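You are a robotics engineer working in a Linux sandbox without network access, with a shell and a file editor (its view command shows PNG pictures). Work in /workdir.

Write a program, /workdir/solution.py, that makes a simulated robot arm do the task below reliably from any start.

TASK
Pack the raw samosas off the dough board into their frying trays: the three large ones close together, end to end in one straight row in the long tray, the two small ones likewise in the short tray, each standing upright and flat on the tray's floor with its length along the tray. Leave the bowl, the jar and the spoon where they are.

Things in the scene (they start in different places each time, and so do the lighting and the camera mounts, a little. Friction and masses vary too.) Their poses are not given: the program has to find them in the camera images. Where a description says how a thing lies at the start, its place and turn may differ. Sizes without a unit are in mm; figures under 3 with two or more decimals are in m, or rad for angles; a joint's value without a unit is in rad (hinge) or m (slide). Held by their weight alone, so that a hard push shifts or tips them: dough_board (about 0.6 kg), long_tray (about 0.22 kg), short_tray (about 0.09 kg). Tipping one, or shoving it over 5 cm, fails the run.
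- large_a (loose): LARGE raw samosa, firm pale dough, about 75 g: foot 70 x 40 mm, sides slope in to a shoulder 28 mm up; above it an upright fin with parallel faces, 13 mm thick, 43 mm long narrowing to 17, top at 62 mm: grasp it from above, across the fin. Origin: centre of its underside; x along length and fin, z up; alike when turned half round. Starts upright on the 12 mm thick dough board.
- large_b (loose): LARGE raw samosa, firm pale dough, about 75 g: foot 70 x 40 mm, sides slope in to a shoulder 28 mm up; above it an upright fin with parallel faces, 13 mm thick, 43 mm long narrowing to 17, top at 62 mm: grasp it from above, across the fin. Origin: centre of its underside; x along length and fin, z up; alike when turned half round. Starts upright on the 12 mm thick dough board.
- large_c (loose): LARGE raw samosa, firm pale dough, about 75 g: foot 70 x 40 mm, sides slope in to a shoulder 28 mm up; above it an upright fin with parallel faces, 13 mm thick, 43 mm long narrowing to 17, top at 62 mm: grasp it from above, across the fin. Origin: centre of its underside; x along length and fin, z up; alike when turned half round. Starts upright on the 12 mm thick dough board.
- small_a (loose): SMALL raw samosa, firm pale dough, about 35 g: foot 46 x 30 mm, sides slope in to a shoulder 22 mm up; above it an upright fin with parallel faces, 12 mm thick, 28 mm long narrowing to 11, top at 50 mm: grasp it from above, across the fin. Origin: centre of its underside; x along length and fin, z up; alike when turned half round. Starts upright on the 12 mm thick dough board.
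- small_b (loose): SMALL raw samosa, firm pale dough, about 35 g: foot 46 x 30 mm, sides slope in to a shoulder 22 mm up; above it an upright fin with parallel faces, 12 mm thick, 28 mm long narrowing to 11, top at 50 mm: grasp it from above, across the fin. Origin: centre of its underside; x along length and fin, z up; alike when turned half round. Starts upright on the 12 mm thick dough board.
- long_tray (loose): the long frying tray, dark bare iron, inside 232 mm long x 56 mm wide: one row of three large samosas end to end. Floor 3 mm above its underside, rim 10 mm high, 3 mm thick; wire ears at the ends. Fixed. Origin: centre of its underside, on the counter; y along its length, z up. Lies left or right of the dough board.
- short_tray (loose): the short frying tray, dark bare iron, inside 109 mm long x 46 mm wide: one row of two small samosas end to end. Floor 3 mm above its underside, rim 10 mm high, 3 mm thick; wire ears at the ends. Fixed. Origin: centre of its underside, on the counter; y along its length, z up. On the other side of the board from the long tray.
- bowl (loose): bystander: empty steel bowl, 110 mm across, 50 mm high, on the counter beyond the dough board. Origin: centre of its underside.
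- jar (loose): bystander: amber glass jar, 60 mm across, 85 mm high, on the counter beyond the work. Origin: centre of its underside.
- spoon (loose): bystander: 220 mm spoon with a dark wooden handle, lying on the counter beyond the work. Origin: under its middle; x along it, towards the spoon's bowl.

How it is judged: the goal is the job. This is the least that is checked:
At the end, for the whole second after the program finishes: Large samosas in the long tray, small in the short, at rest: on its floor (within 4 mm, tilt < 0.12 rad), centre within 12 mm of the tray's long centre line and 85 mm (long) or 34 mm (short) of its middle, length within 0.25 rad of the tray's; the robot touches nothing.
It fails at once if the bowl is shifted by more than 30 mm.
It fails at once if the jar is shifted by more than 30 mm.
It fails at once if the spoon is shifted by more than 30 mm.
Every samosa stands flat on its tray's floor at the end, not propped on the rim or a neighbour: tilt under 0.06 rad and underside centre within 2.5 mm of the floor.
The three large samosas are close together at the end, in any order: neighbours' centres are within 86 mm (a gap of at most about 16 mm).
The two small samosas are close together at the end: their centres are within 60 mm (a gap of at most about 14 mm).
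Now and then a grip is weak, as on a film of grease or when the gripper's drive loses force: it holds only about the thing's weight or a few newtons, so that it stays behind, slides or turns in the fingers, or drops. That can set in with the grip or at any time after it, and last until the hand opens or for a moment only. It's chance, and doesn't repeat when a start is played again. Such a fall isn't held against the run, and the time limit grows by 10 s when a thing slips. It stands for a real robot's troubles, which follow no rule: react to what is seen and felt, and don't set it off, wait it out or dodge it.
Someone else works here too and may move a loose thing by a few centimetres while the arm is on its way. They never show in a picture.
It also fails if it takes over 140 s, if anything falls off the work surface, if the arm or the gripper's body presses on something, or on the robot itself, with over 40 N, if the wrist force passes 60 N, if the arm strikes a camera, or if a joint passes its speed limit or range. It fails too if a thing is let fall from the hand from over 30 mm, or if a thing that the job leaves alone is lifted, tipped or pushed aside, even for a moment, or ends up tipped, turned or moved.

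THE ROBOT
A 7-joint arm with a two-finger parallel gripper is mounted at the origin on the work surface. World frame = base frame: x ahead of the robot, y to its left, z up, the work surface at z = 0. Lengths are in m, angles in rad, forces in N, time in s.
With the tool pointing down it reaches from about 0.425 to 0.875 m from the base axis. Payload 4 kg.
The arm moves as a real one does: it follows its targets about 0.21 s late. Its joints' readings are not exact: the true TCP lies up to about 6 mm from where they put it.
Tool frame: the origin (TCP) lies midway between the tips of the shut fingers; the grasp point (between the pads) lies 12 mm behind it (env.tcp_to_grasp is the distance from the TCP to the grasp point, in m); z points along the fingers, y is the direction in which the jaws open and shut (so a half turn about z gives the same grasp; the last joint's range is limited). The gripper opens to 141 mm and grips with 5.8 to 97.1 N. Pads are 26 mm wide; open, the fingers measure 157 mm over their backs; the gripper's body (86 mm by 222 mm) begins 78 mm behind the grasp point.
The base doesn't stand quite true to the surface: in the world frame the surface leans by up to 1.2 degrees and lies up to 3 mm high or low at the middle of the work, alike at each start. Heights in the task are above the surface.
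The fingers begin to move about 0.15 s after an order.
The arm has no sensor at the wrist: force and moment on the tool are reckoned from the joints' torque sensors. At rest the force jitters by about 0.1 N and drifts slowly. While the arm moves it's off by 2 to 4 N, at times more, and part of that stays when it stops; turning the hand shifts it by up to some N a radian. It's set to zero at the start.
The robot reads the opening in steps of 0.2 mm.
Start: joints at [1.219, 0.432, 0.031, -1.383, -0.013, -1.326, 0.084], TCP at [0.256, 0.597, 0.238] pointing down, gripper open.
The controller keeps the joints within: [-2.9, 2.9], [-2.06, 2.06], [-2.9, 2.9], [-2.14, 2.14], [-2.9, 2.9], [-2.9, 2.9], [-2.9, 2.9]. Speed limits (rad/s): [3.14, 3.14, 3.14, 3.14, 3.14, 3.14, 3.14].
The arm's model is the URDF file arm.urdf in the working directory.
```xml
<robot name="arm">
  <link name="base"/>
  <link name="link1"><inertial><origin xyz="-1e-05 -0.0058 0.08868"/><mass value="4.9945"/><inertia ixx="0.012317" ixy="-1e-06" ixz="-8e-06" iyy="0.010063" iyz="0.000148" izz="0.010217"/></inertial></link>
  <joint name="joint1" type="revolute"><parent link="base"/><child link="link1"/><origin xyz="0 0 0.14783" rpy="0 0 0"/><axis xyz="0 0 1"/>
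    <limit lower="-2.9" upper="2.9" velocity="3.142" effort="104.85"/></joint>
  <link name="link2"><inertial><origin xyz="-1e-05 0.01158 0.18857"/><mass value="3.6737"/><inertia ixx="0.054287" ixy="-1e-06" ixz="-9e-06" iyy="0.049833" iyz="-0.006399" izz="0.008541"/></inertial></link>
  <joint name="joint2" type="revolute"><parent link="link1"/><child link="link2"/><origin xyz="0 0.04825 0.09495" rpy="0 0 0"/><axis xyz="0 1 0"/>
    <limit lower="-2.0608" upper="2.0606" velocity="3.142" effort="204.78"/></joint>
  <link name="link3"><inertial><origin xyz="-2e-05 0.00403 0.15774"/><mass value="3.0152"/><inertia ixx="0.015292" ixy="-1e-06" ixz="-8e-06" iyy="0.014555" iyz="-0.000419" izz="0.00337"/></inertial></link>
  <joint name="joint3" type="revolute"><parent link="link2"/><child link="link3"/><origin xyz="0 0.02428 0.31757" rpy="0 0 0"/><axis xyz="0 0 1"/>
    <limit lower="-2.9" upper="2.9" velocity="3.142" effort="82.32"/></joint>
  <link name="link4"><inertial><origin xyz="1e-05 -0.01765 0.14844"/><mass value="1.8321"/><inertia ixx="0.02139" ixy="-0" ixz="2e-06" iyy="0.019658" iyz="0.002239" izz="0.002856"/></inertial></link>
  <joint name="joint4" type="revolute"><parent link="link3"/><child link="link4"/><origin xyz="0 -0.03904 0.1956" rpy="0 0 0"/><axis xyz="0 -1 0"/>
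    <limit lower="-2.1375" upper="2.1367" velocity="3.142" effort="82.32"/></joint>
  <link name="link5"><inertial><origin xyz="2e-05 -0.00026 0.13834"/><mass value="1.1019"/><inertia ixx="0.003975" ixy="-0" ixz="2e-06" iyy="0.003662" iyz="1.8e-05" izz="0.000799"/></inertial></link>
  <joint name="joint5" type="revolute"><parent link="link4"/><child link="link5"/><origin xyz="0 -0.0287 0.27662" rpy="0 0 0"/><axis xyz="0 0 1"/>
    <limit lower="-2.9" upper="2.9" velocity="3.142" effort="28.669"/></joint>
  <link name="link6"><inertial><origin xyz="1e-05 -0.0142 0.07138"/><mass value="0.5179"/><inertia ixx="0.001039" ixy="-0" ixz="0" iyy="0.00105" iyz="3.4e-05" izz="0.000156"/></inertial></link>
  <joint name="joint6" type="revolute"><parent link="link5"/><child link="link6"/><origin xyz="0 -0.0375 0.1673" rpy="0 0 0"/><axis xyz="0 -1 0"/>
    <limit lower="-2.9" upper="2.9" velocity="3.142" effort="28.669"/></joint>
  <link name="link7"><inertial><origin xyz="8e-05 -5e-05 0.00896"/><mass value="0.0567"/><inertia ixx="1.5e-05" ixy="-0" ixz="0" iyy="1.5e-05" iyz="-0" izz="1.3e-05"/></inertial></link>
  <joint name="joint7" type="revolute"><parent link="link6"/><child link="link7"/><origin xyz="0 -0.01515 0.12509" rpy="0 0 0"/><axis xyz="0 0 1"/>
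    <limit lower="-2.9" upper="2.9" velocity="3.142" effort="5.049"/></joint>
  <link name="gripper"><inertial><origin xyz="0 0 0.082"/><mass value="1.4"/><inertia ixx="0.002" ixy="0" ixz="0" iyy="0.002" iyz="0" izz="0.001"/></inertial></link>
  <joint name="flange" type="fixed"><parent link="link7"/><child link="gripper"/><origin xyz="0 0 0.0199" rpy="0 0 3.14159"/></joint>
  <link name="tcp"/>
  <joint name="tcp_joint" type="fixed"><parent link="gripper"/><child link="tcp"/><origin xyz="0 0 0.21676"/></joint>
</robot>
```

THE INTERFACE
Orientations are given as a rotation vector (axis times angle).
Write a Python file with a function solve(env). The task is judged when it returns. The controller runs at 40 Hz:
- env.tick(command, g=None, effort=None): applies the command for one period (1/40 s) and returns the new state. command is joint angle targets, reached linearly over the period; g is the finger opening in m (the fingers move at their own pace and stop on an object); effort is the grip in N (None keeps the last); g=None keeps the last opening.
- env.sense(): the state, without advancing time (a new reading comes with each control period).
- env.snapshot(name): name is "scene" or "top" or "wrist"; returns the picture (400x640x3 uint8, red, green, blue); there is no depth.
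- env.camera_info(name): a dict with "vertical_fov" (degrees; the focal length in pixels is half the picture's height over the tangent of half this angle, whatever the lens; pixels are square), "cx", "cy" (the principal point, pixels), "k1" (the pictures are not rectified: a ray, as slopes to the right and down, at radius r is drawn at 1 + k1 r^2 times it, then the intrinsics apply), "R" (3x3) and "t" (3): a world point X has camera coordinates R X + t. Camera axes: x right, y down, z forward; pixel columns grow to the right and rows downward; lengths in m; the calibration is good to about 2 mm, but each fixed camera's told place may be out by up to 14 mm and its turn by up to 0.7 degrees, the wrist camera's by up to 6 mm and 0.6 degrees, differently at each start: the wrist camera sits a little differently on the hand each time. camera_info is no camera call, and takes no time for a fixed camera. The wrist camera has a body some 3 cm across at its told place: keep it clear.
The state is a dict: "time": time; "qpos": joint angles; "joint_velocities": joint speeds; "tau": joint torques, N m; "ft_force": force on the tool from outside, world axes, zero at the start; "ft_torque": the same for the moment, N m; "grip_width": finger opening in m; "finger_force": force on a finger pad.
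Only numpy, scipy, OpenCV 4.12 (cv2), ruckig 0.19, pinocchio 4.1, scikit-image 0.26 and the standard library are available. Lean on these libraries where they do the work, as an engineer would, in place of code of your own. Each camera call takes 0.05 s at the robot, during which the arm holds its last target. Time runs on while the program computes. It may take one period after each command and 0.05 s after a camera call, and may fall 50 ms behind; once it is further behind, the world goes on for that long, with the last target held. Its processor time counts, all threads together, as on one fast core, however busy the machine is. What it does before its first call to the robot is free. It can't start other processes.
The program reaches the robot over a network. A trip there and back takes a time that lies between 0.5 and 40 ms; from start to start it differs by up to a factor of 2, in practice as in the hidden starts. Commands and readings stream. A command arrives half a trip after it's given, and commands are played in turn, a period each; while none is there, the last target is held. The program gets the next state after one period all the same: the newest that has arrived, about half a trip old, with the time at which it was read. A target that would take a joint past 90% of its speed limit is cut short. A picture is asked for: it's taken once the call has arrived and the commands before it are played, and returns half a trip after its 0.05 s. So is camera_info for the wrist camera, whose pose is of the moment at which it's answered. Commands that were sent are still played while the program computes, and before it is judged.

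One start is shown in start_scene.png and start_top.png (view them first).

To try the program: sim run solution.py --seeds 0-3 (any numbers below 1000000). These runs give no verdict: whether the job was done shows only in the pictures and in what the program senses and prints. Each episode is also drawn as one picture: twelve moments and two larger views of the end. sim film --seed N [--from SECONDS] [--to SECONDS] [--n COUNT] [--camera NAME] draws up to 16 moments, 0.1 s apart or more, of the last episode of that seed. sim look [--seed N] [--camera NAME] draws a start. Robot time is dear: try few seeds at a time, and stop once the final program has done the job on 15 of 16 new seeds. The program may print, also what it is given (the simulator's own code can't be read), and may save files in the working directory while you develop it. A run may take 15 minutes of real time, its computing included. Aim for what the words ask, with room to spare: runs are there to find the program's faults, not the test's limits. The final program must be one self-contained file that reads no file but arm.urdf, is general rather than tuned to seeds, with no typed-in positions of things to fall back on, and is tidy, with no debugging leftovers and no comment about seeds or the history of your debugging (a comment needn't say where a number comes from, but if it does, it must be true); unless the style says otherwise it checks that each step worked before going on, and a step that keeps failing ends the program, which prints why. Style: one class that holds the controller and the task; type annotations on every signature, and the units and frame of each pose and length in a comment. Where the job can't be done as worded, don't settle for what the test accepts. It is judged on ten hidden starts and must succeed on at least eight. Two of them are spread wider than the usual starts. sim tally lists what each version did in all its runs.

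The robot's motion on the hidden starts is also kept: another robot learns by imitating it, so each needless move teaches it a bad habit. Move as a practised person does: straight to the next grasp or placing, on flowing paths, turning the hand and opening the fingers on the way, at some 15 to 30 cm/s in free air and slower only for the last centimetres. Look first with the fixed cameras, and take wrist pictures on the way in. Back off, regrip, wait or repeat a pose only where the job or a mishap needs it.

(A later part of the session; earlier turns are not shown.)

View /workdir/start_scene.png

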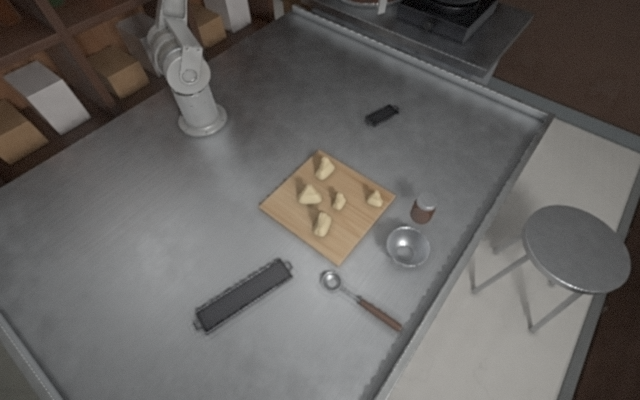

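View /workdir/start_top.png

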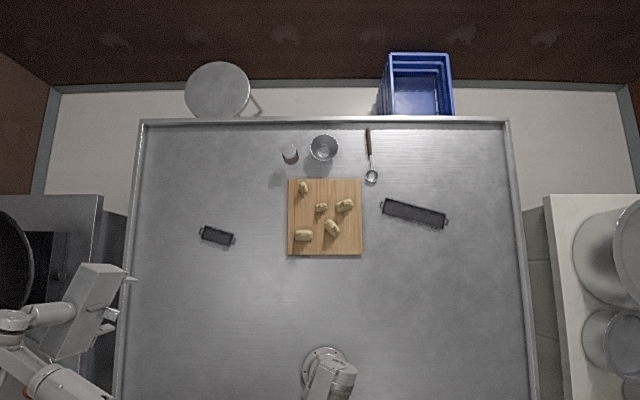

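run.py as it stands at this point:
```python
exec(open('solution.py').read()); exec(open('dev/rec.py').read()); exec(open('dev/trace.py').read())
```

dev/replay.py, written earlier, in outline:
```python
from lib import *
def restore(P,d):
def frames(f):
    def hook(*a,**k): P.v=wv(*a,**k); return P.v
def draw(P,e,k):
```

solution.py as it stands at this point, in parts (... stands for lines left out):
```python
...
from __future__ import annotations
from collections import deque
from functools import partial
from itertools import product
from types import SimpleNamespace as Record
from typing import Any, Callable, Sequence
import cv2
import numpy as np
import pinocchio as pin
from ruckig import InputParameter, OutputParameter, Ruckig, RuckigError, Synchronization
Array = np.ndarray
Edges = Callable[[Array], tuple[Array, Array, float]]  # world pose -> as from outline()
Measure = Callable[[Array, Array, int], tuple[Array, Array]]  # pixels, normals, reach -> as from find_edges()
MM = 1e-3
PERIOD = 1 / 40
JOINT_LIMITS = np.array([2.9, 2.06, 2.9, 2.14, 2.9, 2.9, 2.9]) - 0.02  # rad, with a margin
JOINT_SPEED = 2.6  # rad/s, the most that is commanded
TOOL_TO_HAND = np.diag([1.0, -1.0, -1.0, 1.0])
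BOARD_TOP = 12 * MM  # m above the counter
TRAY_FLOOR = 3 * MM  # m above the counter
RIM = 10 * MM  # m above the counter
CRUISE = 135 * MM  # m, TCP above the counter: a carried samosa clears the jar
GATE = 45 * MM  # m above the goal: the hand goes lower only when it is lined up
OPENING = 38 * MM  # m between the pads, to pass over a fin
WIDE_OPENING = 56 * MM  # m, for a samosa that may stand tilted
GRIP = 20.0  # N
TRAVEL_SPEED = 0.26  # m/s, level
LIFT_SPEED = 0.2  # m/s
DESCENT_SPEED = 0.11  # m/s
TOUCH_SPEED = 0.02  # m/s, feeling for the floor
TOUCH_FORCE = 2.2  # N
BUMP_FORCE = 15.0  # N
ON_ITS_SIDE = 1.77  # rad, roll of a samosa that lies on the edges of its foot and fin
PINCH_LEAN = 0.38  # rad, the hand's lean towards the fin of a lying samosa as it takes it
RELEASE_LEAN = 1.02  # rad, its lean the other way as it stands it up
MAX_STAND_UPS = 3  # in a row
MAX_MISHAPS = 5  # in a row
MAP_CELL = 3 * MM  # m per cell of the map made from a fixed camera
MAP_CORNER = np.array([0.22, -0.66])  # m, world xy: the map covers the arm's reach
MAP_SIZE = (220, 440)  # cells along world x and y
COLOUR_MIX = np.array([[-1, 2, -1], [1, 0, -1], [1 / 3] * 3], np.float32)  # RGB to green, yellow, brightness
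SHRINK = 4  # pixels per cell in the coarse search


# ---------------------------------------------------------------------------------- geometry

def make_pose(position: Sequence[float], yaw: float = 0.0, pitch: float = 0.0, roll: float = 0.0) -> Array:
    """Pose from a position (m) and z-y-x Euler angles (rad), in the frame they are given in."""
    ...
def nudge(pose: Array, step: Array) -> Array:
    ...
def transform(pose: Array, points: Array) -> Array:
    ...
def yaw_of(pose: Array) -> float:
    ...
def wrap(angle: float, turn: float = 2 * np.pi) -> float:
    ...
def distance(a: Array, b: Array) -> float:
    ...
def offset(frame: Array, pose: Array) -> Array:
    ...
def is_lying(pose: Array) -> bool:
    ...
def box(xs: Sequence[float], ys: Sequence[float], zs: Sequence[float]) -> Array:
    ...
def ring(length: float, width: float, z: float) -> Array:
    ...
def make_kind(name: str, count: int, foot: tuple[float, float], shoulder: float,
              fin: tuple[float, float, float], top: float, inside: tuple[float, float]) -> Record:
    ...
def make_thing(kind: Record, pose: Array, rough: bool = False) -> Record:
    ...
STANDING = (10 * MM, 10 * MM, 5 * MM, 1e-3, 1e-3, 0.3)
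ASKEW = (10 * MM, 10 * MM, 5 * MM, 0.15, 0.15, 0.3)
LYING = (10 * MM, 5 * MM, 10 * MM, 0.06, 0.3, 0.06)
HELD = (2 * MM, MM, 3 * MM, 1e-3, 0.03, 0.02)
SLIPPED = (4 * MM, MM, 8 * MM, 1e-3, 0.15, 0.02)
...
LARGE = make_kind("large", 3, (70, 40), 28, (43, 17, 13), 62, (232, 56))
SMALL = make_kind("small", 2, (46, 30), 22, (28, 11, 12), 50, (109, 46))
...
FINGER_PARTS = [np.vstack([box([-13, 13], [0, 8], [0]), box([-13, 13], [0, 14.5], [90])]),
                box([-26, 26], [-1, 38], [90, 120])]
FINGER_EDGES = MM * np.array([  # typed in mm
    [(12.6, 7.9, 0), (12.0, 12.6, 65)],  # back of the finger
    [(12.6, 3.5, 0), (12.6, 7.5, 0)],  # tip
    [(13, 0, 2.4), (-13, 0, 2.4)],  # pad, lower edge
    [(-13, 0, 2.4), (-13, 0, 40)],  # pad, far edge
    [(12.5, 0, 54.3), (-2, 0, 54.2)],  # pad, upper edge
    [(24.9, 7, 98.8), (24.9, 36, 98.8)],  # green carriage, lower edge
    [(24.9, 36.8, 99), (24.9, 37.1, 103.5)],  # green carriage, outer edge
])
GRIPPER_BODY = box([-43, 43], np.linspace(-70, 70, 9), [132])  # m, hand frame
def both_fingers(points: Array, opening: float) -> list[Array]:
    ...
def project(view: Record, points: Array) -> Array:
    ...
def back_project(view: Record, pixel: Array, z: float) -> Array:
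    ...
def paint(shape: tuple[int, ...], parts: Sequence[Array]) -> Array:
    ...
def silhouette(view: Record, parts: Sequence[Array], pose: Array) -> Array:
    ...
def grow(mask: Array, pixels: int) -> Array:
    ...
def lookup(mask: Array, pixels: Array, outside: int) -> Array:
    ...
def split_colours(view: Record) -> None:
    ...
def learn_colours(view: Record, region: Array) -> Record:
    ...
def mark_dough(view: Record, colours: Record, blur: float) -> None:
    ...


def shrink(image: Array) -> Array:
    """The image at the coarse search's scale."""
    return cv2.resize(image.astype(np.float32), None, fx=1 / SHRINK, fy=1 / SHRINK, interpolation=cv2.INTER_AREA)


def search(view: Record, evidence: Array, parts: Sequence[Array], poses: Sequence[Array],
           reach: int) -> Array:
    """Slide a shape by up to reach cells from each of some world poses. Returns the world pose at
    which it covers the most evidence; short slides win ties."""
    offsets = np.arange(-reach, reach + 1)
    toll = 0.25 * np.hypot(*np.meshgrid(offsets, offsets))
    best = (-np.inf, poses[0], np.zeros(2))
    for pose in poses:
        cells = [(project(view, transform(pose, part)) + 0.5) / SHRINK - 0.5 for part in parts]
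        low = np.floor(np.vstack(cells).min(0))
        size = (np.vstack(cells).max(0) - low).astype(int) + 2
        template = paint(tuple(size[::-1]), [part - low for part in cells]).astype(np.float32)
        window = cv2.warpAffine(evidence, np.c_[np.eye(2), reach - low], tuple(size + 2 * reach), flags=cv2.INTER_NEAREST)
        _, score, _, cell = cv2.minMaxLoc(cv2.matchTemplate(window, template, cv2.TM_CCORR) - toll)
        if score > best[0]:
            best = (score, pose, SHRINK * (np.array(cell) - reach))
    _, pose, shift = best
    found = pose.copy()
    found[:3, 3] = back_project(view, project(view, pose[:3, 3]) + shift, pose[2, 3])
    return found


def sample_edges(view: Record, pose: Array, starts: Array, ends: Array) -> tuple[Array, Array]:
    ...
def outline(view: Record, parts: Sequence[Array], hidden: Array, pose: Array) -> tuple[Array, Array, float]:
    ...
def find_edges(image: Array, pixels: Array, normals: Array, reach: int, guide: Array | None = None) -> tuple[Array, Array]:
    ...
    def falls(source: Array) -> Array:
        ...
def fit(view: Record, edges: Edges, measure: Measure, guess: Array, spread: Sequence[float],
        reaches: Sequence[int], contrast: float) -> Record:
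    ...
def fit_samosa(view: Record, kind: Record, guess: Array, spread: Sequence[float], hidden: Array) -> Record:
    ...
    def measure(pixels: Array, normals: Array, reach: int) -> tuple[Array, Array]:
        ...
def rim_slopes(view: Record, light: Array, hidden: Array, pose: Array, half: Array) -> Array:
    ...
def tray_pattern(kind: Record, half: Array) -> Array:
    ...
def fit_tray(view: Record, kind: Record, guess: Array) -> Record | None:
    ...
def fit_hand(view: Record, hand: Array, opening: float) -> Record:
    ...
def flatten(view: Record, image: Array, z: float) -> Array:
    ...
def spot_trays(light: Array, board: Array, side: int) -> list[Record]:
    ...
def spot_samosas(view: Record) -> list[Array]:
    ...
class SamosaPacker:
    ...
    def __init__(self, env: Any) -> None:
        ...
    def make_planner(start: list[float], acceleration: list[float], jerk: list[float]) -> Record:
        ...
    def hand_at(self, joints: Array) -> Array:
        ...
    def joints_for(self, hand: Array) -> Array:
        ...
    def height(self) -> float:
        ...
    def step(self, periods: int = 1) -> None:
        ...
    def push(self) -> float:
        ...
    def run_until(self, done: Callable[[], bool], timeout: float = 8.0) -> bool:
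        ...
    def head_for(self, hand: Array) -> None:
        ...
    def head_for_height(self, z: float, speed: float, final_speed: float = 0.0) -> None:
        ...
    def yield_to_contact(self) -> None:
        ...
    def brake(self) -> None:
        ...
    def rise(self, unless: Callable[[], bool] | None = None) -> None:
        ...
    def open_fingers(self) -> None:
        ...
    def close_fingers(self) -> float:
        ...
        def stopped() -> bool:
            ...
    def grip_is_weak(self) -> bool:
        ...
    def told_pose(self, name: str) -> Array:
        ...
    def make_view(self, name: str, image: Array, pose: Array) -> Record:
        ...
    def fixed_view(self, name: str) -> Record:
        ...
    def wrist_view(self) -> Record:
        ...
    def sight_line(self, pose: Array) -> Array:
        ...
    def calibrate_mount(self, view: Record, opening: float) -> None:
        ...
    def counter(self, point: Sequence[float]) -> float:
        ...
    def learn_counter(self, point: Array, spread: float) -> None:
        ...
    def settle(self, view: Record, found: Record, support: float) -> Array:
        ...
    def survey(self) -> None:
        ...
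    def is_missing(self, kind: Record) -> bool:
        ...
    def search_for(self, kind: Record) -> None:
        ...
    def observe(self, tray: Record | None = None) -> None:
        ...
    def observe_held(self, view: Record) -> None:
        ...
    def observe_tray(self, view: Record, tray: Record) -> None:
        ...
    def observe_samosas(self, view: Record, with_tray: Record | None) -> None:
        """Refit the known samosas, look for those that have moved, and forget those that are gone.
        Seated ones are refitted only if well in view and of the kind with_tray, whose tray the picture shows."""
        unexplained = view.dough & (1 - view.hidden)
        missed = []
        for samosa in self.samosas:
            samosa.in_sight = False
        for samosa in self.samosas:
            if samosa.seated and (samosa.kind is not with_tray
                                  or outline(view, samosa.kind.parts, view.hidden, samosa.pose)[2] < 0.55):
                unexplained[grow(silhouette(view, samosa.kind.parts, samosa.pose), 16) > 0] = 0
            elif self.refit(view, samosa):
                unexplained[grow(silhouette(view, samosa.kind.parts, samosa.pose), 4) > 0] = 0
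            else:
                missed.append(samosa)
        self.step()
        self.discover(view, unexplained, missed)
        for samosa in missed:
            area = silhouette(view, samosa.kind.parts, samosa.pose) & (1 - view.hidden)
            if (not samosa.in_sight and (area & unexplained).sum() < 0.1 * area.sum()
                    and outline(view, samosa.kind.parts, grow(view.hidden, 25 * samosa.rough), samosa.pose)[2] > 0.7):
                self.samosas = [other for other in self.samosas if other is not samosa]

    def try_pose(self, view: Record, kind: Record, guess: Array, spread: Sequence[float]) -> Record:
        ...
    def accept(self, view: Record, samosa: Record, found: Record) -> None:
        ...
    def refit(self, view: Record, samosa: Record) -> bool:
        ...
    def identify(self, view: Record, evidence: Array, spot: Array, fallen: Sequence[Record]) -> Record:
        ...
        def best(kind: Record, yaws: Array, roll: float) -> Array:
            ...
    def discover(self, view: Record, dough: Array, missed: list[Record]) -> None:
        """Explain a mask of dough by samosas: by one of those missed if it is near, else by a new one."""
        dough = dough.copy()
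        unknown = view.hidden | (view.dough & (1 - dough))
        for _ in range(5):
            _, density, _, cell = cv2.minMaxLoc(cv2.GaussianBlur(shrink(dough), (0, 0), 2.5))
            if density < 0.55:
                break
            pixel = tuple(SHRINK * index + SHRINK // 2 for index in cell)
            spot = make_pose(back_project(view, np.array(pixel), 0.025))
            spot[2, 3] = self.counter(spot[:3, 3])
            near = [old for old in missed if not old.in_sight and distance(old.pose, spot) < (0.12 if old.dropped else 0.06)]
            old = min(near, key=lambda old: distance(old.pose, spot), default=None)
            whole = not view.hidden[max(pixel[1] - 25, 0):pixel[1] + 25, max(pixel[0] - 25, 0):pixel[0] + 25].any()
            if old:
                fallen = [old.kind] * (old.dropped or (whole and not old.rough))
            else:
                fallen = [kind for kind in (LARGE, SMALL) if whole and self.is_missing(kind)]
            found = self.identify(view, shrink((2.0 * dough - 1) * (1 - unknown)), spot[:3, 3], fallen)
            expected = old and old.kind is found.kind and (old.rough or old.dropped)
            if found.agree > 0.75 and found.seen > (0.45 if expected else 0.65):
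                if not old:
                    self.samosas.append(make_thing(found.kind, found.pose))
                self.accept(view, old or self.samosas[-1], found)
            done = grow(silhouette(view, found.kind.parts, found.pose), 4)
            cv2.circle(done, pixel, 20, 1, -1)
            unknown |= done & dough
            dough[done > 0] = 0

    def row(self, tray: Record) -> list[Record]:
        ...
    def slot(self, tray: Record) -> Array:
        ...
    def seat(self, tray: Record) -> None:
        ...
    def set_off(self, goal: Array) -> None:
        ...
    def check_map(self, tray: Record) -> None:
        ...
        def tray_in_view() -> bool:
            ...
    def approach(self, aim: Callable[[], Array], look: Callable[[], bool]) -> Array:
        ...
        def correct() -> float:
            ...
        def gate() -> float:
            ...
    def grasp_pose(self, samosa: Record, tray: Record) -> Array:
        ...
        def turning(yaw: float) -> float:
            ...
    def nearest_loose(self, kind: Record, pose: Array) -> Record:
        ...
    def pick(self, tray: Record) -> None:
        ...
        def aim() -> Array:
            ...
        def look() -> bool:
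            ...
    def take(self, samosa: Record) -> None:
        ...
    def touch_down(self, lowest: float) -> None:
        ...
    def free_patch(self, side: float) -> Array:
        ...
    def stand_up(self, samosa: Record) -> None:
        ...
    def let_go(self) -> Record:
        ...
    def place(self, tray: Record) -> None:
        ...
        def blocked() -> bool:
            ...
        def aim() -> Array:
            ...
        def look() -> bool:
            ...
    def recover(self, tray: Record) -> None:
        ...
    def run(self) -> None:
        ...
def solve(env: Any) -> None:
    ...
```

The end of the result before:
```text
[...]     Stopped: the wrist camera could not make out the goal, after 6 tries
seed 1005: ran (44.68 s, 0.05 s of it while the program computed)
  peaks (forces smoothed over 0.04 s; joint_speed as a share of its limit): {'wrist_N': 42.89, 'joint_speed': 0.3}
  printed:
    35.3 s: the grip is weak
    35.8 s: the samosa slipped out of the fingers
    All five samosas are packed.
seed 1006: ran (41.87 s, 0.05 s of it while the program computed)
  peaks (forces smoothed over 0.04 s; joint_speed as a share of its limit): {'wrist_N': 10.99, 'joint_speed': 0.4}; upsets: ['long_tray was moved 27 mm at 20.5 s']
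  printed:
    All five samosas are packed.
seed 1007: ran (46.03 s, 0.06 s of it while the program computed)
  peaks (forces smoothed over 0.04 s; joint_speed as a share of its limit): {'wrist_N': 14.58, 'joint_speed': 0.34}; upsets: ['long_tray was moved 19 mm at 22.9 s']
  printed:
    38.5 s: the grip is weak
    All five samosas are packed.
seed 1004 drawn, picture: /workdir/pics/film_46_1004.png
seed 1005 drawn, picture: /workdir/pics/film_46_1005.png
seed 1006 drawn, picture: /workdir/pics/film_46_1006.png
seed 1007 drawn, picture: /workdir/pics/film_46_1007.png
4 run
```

```bash
cd /workdir && sim film --seed 1005 --from 34.2 --to 39 --n 16 --camera wrist; touch dev/VERB; sim run run.py --seeds 1004 | cut -c1-200
```

View /workdir/pics/film_46_1004.png

```text
picture: /workdir/pics/part_1_1005.png
seed 1004: ran (43.9 s, 0.06 s of it while the program computed)
  peaks (forces smoothed over 0.04 s; joint_speed as a share of its limit): {'wrist_N': 14.47, 'joint_speed': 0.42}; upsets: ['long_tray was moved 32 mm at 2.0 s']
  printed:
     1.83+0.24 cpu0.052 z162 eta0.96 T (True, array([597.7, 276.6,   0.2]), 1.686)  l[546.2  54.5] 5
     2.30+0.22 cpu0.043 z141 eta0.54 -   l[543.3  64.9] s[593.    1.9] 5
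     3.14+0.26 cpu0.072 z93 eta0.00 -   l[539.2  69.2] l[577.6 -86.5] s[589.4   6.5] 5
     3.58+0.32 cpu0.085 z68 eta0.00 -   l[538.7  68.9] s[589.3   6.1] 5
     5.89+0.17 cpu0.035 z133 eta0.58 T (True, array([564.6, 276.7,  -0.6]), 1.684) ('H', array([  0.5,  -0.1, -33.5]), array([-0.,  0., -0.]))  4
     6.48+0.17 cpu0.032 z103 eta0.03 T (True, array([566.1, 275.5,  -0.9]), 1.683) ('H', array([  0.6,  -0. , -32.8]), array([-0.  , -0.01, -0.  ]))  4
     6.88+0.16 cpu0.031 z62 eta0.00 T (True, array([567.1, 274.7,  -1. ]), 1.68) ('H', array([  0.7,  -0.1, -32.5]), array([-0.  , -0.01, -0.  ]))  4
      touch t7.9 push 2.2 foot-floor 2.3 held [  0.7  -0.1 -32.5] plane [-0.0022 -0.0004  0.0044] ff 20
     8.43+0.17 cpu0.032 z102 eta0.00 T (True, array([567.1, 274. ,  -0.8]), 1.68)  l[559.5 349.8] 5
     10.12+0.24 cpu0.049 z134 eta0.27 -   l[575.6 -89.5] s[588.4   3.3] 5
     10.44+0.29 cpu0.066 z112 eta0.00 -   l[575.8 -85.7] l[491.3 -11.7] s[588.7   6.3] 5
     10.96+0.23 cpu0.051 z88 eta0.00 -   l[576.6 -83.9] l[491.3 -10.4] s[ 452.8 -110.6] s[588.7   8.6] 5
     11.47+0.24 cpu0.052 z75 eta0.00 -   l[577.1 -83.9] l[491.  -10.4] s[ 453.4 -111.5] s[589.2   8.6] 5
     13.98+0.24 cpu0.053 z133 eta0.50 T (True, array([562.6, 277.3,  -0.2]), 1.694) ('H', array([  0.2,  -0.1, -34.4]), array([-0.  ,  0.03, -0.  ])) l[581.1 -85.3] s[591.8   7.8] 4
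     14.55+0.17 cpu0.037 z102 eta0.04 T (True, array([565.4, 276. ,  -0.3]), 1.685) ('H', array([  0.9,  -0.1, -32.3]), array([-0.  ,  0.01, -0.  ])) l*[557.3 352.2] 4
     14.99+0.16 cpu0.038 z66 eta0.00 T (True, array([566.1, 275. ,  -0.4]), 1.679) ('H', array([  1.4,   0. , -31.1]), array([-0., -0., -0.])) l*[558.5 350.9] 4
      touch t16.1 push 2.3 foot-floor 2.0 held [  1.4   0.  -31.1] plane [-0.0024  0.003   0.0068] ff 20
     16.68+0.17 cpu0.040 z100 eta0.00 T (True, array([566. , 275.5,  -0.3]), 1.679)  l*[558.5 351.4] l[566.9 274.8] 5
     18.62+0.29 cpu0.063 z94 eta0.00 -   l[576.8 -86.1] s[588.9   6.3] 5
     19.13+0.54 cpu0.147 z52 eta0.00 -   l[576.5 -84.6] s[588.6   8. ] 5
     21.68+0.26 cpu0.064 z133 eta0.48 T (True, array([563.9, 274.9,   0. ]), 1.676) ('H', array([  1.4,  -0.1, -32.9]), array([ 0.  , -0.01, -0.  ]))  4
     22.33+0.17 cpu0.035 z102 eta0.05 T (True, array([565.1, 275. ,  -0.1]), 1.681) ('H', array([  1.6,  -0.1, -32.2]), array([ 0., -0., -0.])) l*[565.8 276.4] 4
     22.73+0.17 cpu0.036 z61 eta0.00 T (True, array([565.1, 275.1,  -0.2]), 1.681) ('H', array([  1.7,  -0.1, -31.4]), array([ 0.  ,  0.01, -0.  ])) l*[565.8 276.1] 4
      touch t23.8 push 3.4 foot-floor 2.4 held [  1.7  -0.1 -31.4] plane [-0.0022  0.0038  0.0065] ff 20
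     24.37+0.17 cpu0.035 z101 eta0.00 T (True, array([565.3, 274.5,  -0.2]), 1.68)  l*[566.  276.5] l[574.2 199. ] 5
     26.18+0.18 cpu0.031 z104 eta0.01 -   s[ 455.  -110.3] s[589.    9.4] 5
     26.59+0.19 cpu0.030 z60 eta0.00 -   s[ 455.1 -109.2] s[588.9   9.8] 5
     29.83+0.27 cpu0.064 z132 eta0.48 T (True, array([ 410.6, -320. ,   -3.8]), -1.793) ('H', array([  0.2,   0.1, -27.4]), array([-0.  , -0.01,  0.  ]))  4
     30.68+0.17 cpu0.024 z102 eta0.05 T (True, array([ 412.1, -318.8,   -4. ]), -1.778) ('H', array([  0.3,  -0. , -26.7]), array([ 0.  , -0.01,  0.  ]))  4
     31.12+0.16 cpu0.025 z55 eta0.00 T (True, array([ 412.2, -318.4,   -4. ]), -1.79) ('H', array([  0.5,  -0. , -26.3]), array([-0.  , -0.01,  0.  ]))  4
      touch t32.1 push 4.5 foot-floor 2.6 held [  0.5  -0.  -26.3] plane [-0.0019  0.0017  0.0065] ff 20
     32.75+0.17 cpu0.028 z97 eta0.00 T (True, array([ 412.1, -318.3,   -4.1]), -1.789)  s[ 407.7 -342.8] 5
     34.37+0.29 cpu0.060 z131 eta0.34 -   s[589.   13.1] 5
     34.93+0.24 cpu0.046 z92 eta0.00 -   s[588.7   8.6] 5
     35.42+0.23 cpu0.047 z68 eta0.00 -   s[588.3   7.8] 5
    36.6 s: the grip is weak
     39.38+0.39 cpu0.079 z133 eta0.37 T (True, array([ 409.4, -321.8,   -3.6]), -1.791) ('H', array([  3.4,   0. , -28.2]), array([ 0., -0.,  0.]))  4
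     39.98+0.17 cpu0.028 z111 eta0.04 T (True, array([ 411. , -321. ,   -3.6]), -1.791) ('H', array([  1.4,   0. , -26.4]), array([-0.  , -0.01,  0.  ])) s*[ 406.  -346.7] 4
     40.52+0.17 cpu0.030 z54 eta0.00 T (True, array([ 412. , -319.6,   -3.6]), -1.791) ('H', array([  1.4,  -0. , -26.4]), array([-0., -0.,  0.])) s*[ 407.3 -344.9] 4
      touch t41.5 push 3.7 foot-floor 3.2 held [  1.4  -0.  -26.4] plane [-0.0017 -0.0006  0.0058] ff 20
     42.08+0.16 cpu0.029 z99 eta0.00 T (True, array([ 411.7, -319.5,   -3.5]), -1.78)  s*[ 407.4 -344.7] s[ 418.9 -292.8] 5
       large [[76.2, -0.7, 0.005], [2.0, -1.0, 0.005], [-76.0, -0.6, -0.001]]
       small [[25.5, 1.1, -0.005], [-27.5, 1.5, -0.001]]
       mount 3 [ 86.6   3.8 193.4]
    All five samosas are packed.
    log dev/r_4e0f9787.pkl
seed 1004 drawn, picture: /workdir/pics/film_47_1004.png
1 run
```

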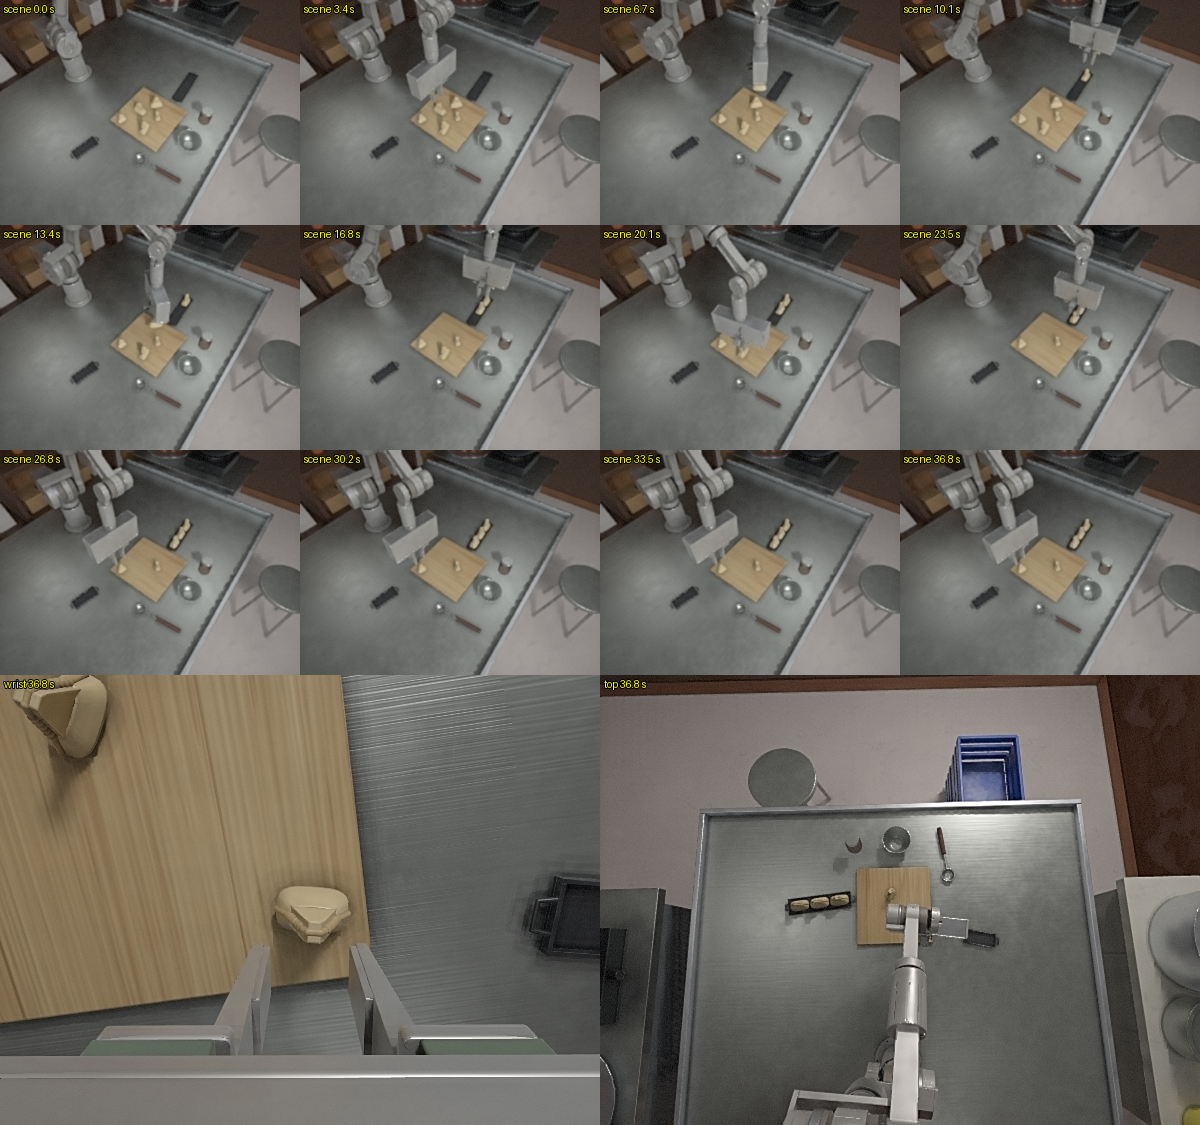

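```bash
cd /workdir && cat > dev/e16.py <<'E'
from replay import *
from collections import defaultdict
T=[]; tot=0
for f in sorted(glob.glob('dev/r_*.pkl')):
    if len(sys.argv)>1 and f[6:10] not in sys.argv[1:]: continue
    n=b=0; rng=np.random.default_rng(0)
    for k,e,P,tr in frames(f):
        if tr or P.held: continue
        pre=[x for x in e.ev if x[0]=='pre'][k][1]
        P.observe(); v=P.v
        good=[(s.kind,s.pose.copy()) for s in P.samosas if s.in_sight and not s.seated and outline(v,s.kind.parts,v.hidden,s.pose)[2]>.85]
        if not good: continue
        kind,pose=min(good,key=lambda g:distance(g[1],v.hand))
        restore(P,pre); e.load(k)
        s=min(P.samosas,key=lambda s:distance(s.pose,pose)); s.pose=pose@make_pose([*rng.normal(0,.008,2),0],1.57); s.rough=True
        L=[]; idf=SamosaPacker.identify
        def i2(v,ev,spot,fallen): r=idf(P,v,ev,spot,fallen); L.append((project(v,spot).astype(int).tolist(),r.kind.name,round(r.agree,2),round(float(r.seen),2))); return r
        P.identify=i2; P.observe(); n+=1
        if not any(s.in_sight and s.kind is kind and distance(s.pose,pose)<.004 and abs(wrap(yaw_of(s.pose)-yaw_of(pose),np.pi))<.12 for s in P.samosas):
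            b+=1; print('  ',f[6:10],k,kind.name,project(v,pose[:3,3]).astype(int),L); T+=[draw(P,e,k),cv2.cvtColor(P.v.dough*255,8)[:350,120:520]]
    print(f[6:10],b,'/',n)
if T: tile(T[:20],4)
E
python3 dev/e16.py; python3 - <<'E'
import cv2,numpy as np
E
```

View /workdir/dev/m.png

View /workdir/pics/part_1_1005.png

```text
1444 0 / 14
15ac 0 / 12
   21bb 23 small [326 240] []
21bb 1 / 13
2e97 0 / 11
3384 0 / 9
   4676 32 large [331 220] [([332, 230], 'large', 0.75, 0.97)]
4676 1 / 42
   4e0f 22 small [319 228] [([273, 211], 'large', 0.47, 0.82)]
   4e0f 23 small [323 215] [([303, 217], 'large', 0.35, 0.87)]
4e0f 2 / 14
6134 0 / 13
899a 0 / 18
8d90 0 / 14
8ebf 0 / 14
   9076 2 small [314 203] [([321, 213], 'large', 0.34, 0.79), ([424, 273], 'large', 0.71, 0.26)]
   9076 3 small [322 216] [([325, 232], 'small', 0.44, 1.0)]
   9076 17 large [322 220] [([413, 214], 'small', 0.49, 1.0), ([328, 235], 'large', 0.62, 1.0), ([339, 280], 'small', 0.5, 0.42), ([303, 269], 'small', 0.38, 0.36)]
9076 3 / 12
9637 0 / 12
   98f1 29 small [226 252] [([235, 246], 'small', 0.58, 0.75)]
98f1 1 / 15
c0e2 0 / 12
d18e 0 / 10
f35a 0 / 12
```

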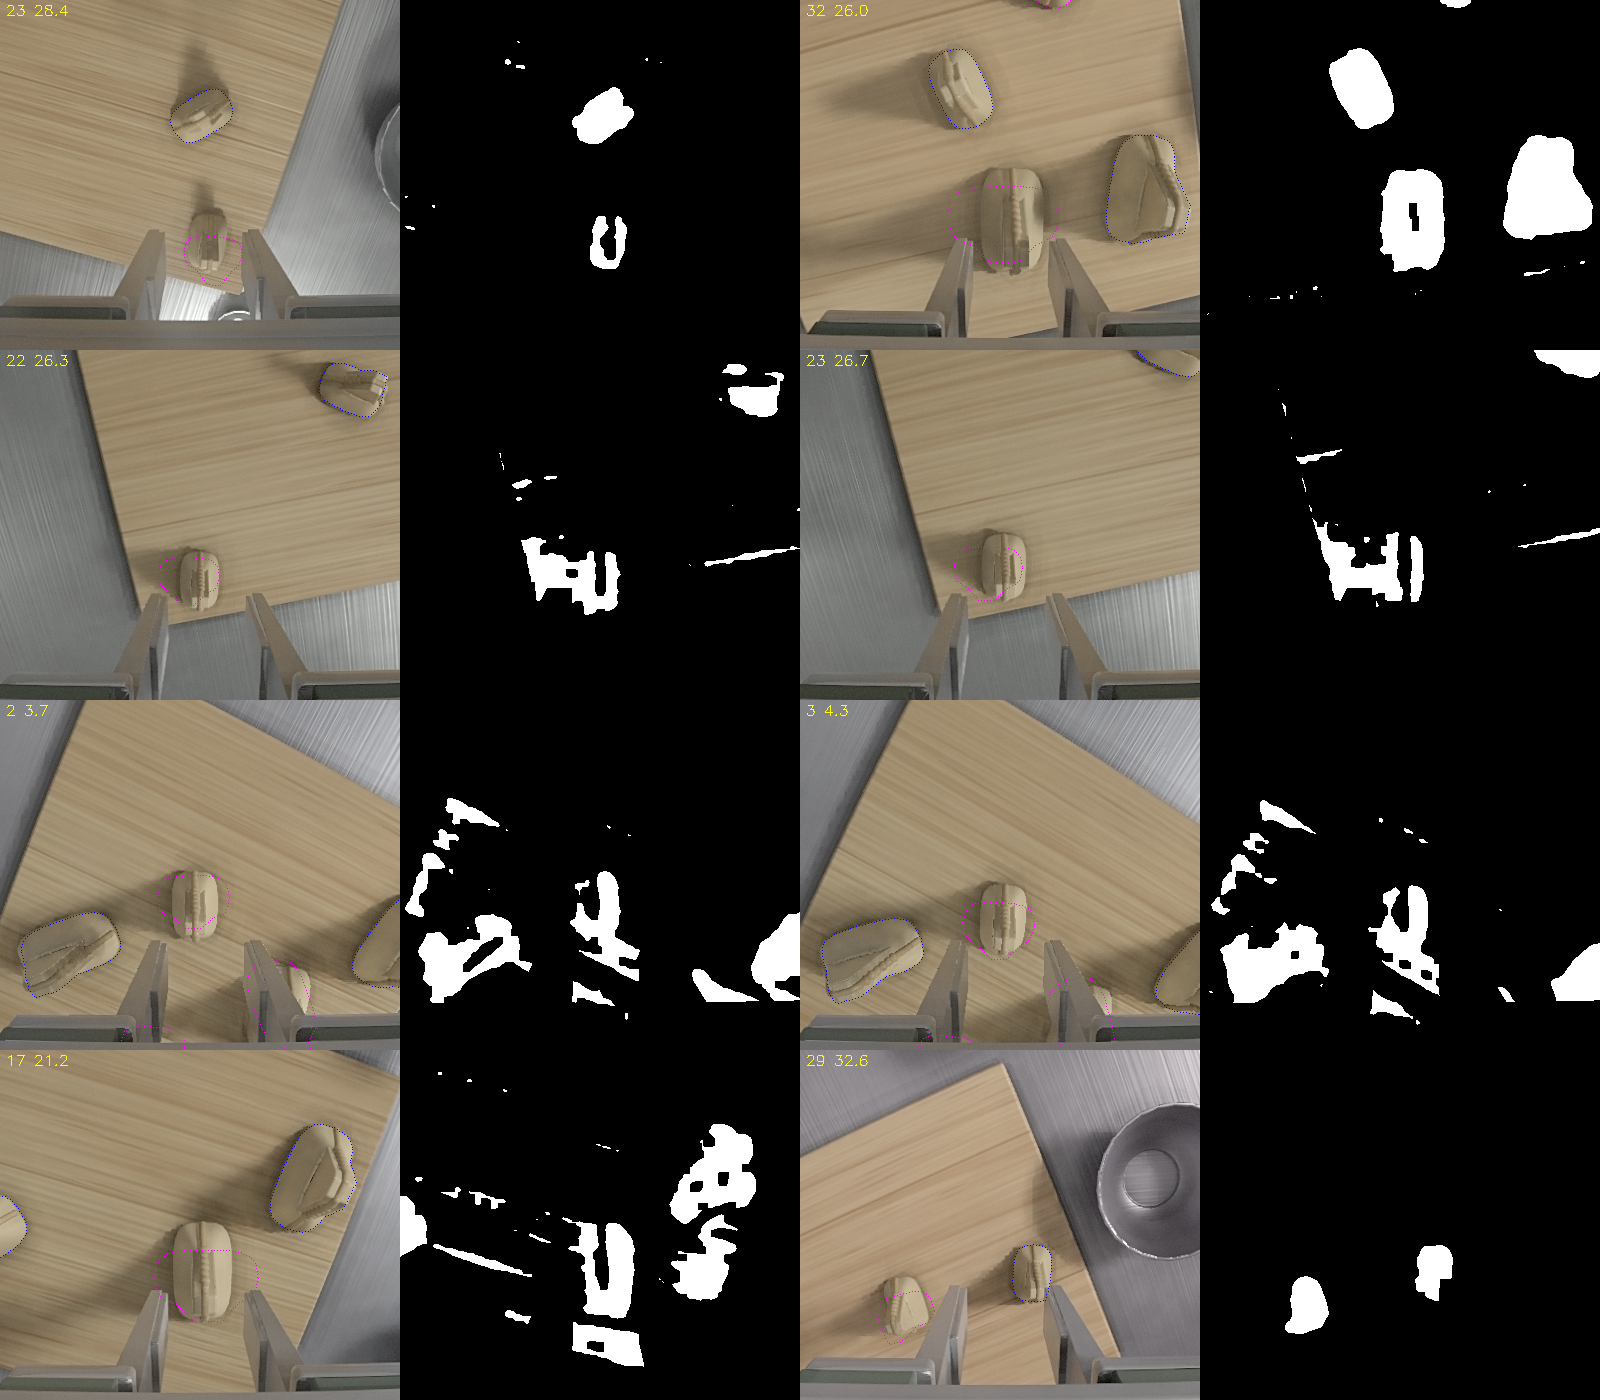

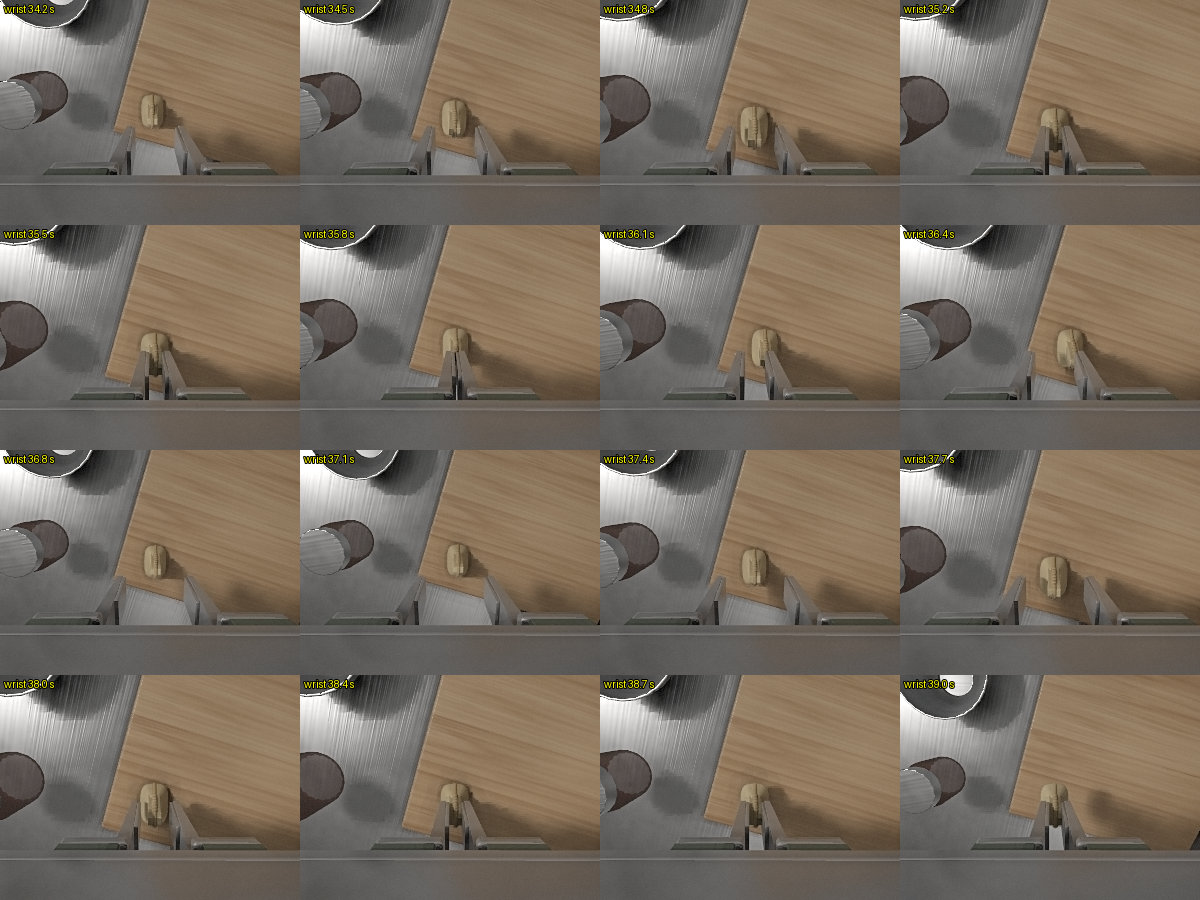

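```bash
cd /workdir && python3 - <<'E'
s=open('solution.py').read()
def rep(a,b):
    global s
    assert s.count(a)==1,a
    s=s.replace(a,b)
def cut(a,b,new):
    global s
    i=s.index(a); j=s.index(b,i); s=s[:i]+new+s[j:]
rep('''def search(view: Record''','''def dough_evidence(view: Record, dough: Array, unknown: Array) -> Array:
    """An image at the coarse search's scale whose sum over a region is high if a mask of dough
    fills it and if the dough signal falls all round its border. Unknown pixels count for nothing."""
    signal = shrink(view.warm * view.signal)
    slopes = np.array(np.gradient(signal)) * (cv2.blur(shrink(unknown), (3, 3)) < 0.1)
    down, right = slopes / np.sqrt((slopes ** 2).sum(0) + SQ ** 2)
    return WM * shrink((2.0 * dough - 1) * (1 - unknown)) - WE * (np.gradient(down, axis=0) + np.gradient(right, axis=1))


def search(view: Record''')
rep("SHRINK = 4","import os; SQ,WM,WE=map(float,os.environ.get('W','12,1,4').split(','))\nSHRINK = 4")
rep("found = self.identify(view, shrink((2.0 * dough - 1) * (1 - unknown)), spot[:3, 3], fallen)","found = self.identify(view, dough_evidence(view, dough, unknown), spot[:3, 3], fallen)")
rep('''        self.discover(view, unexplained, missed)
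        for samosa in missed:
''','''        self.discover(view, unexplained, missed)
        for samosa in missed:
            if not samosa.in_sight and outline(view, samosa.kind.parts, view.hidden, samosa.pose)[2] > 0.6:
                evidence = dough_evidence(view, view.dough, view.hidden)
                found = self.identify(view, evidence, samosa.pose[:3, 3] - [0, 0, BOARD_TOP], [])
                if found.agree > 0.75 and found.seen > 0.6:
                    self.accept(view, samosa, found)
''')
open('solution.py','w').write(s)
E
for w in 12,1,0 12,1,4 12,0.5,6 20,0.5,8 8,0.25,6; do (echo $w $(W=$w python3 dev/e16.py | grep -v " 0 /" | cut -c1-150 | tr '\n' ';' | sed 's/;/\\n/g') | xargs -0 printf) > /tmp/w_$w.txt & done; wait; cat /tmp/w_*.txt
```

```text
12,0.5,6
12,1,0 4e0f 22 small [319 228] [([273, 211], 'large', 0.47, 0.82), ([309, 220], 'large', 0.52, 0.83)]
 4e0f 23 small [323 215] [([303, 217], 'large', 0.35, 0.87), ([308, 211], 'large', 0.41, 0.89)]
4e0f 2 / 14
 9076 2 small [314 203] [([321, 213], 'large', 0.34, 0.79), ([424, 273], 'large', 0.71, 0.26), ([313, 192], 'large', 0.36, 0.89)]
9076 1 / 12
 98f1 29 small [226 252] [([235, 246], 'small', 0.58, 0.75), ([228, 253], 'small', 0.49, 0.88)]
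98f1 1 / 15

12,1,4
20,0.5,8
8,0.25,6 4676 32 large [331 220] [([332, 230], 'large', 0.75, 0.97), ([322, 209], 'large', 0.75, 0.96)]
4676 1 / 42
```

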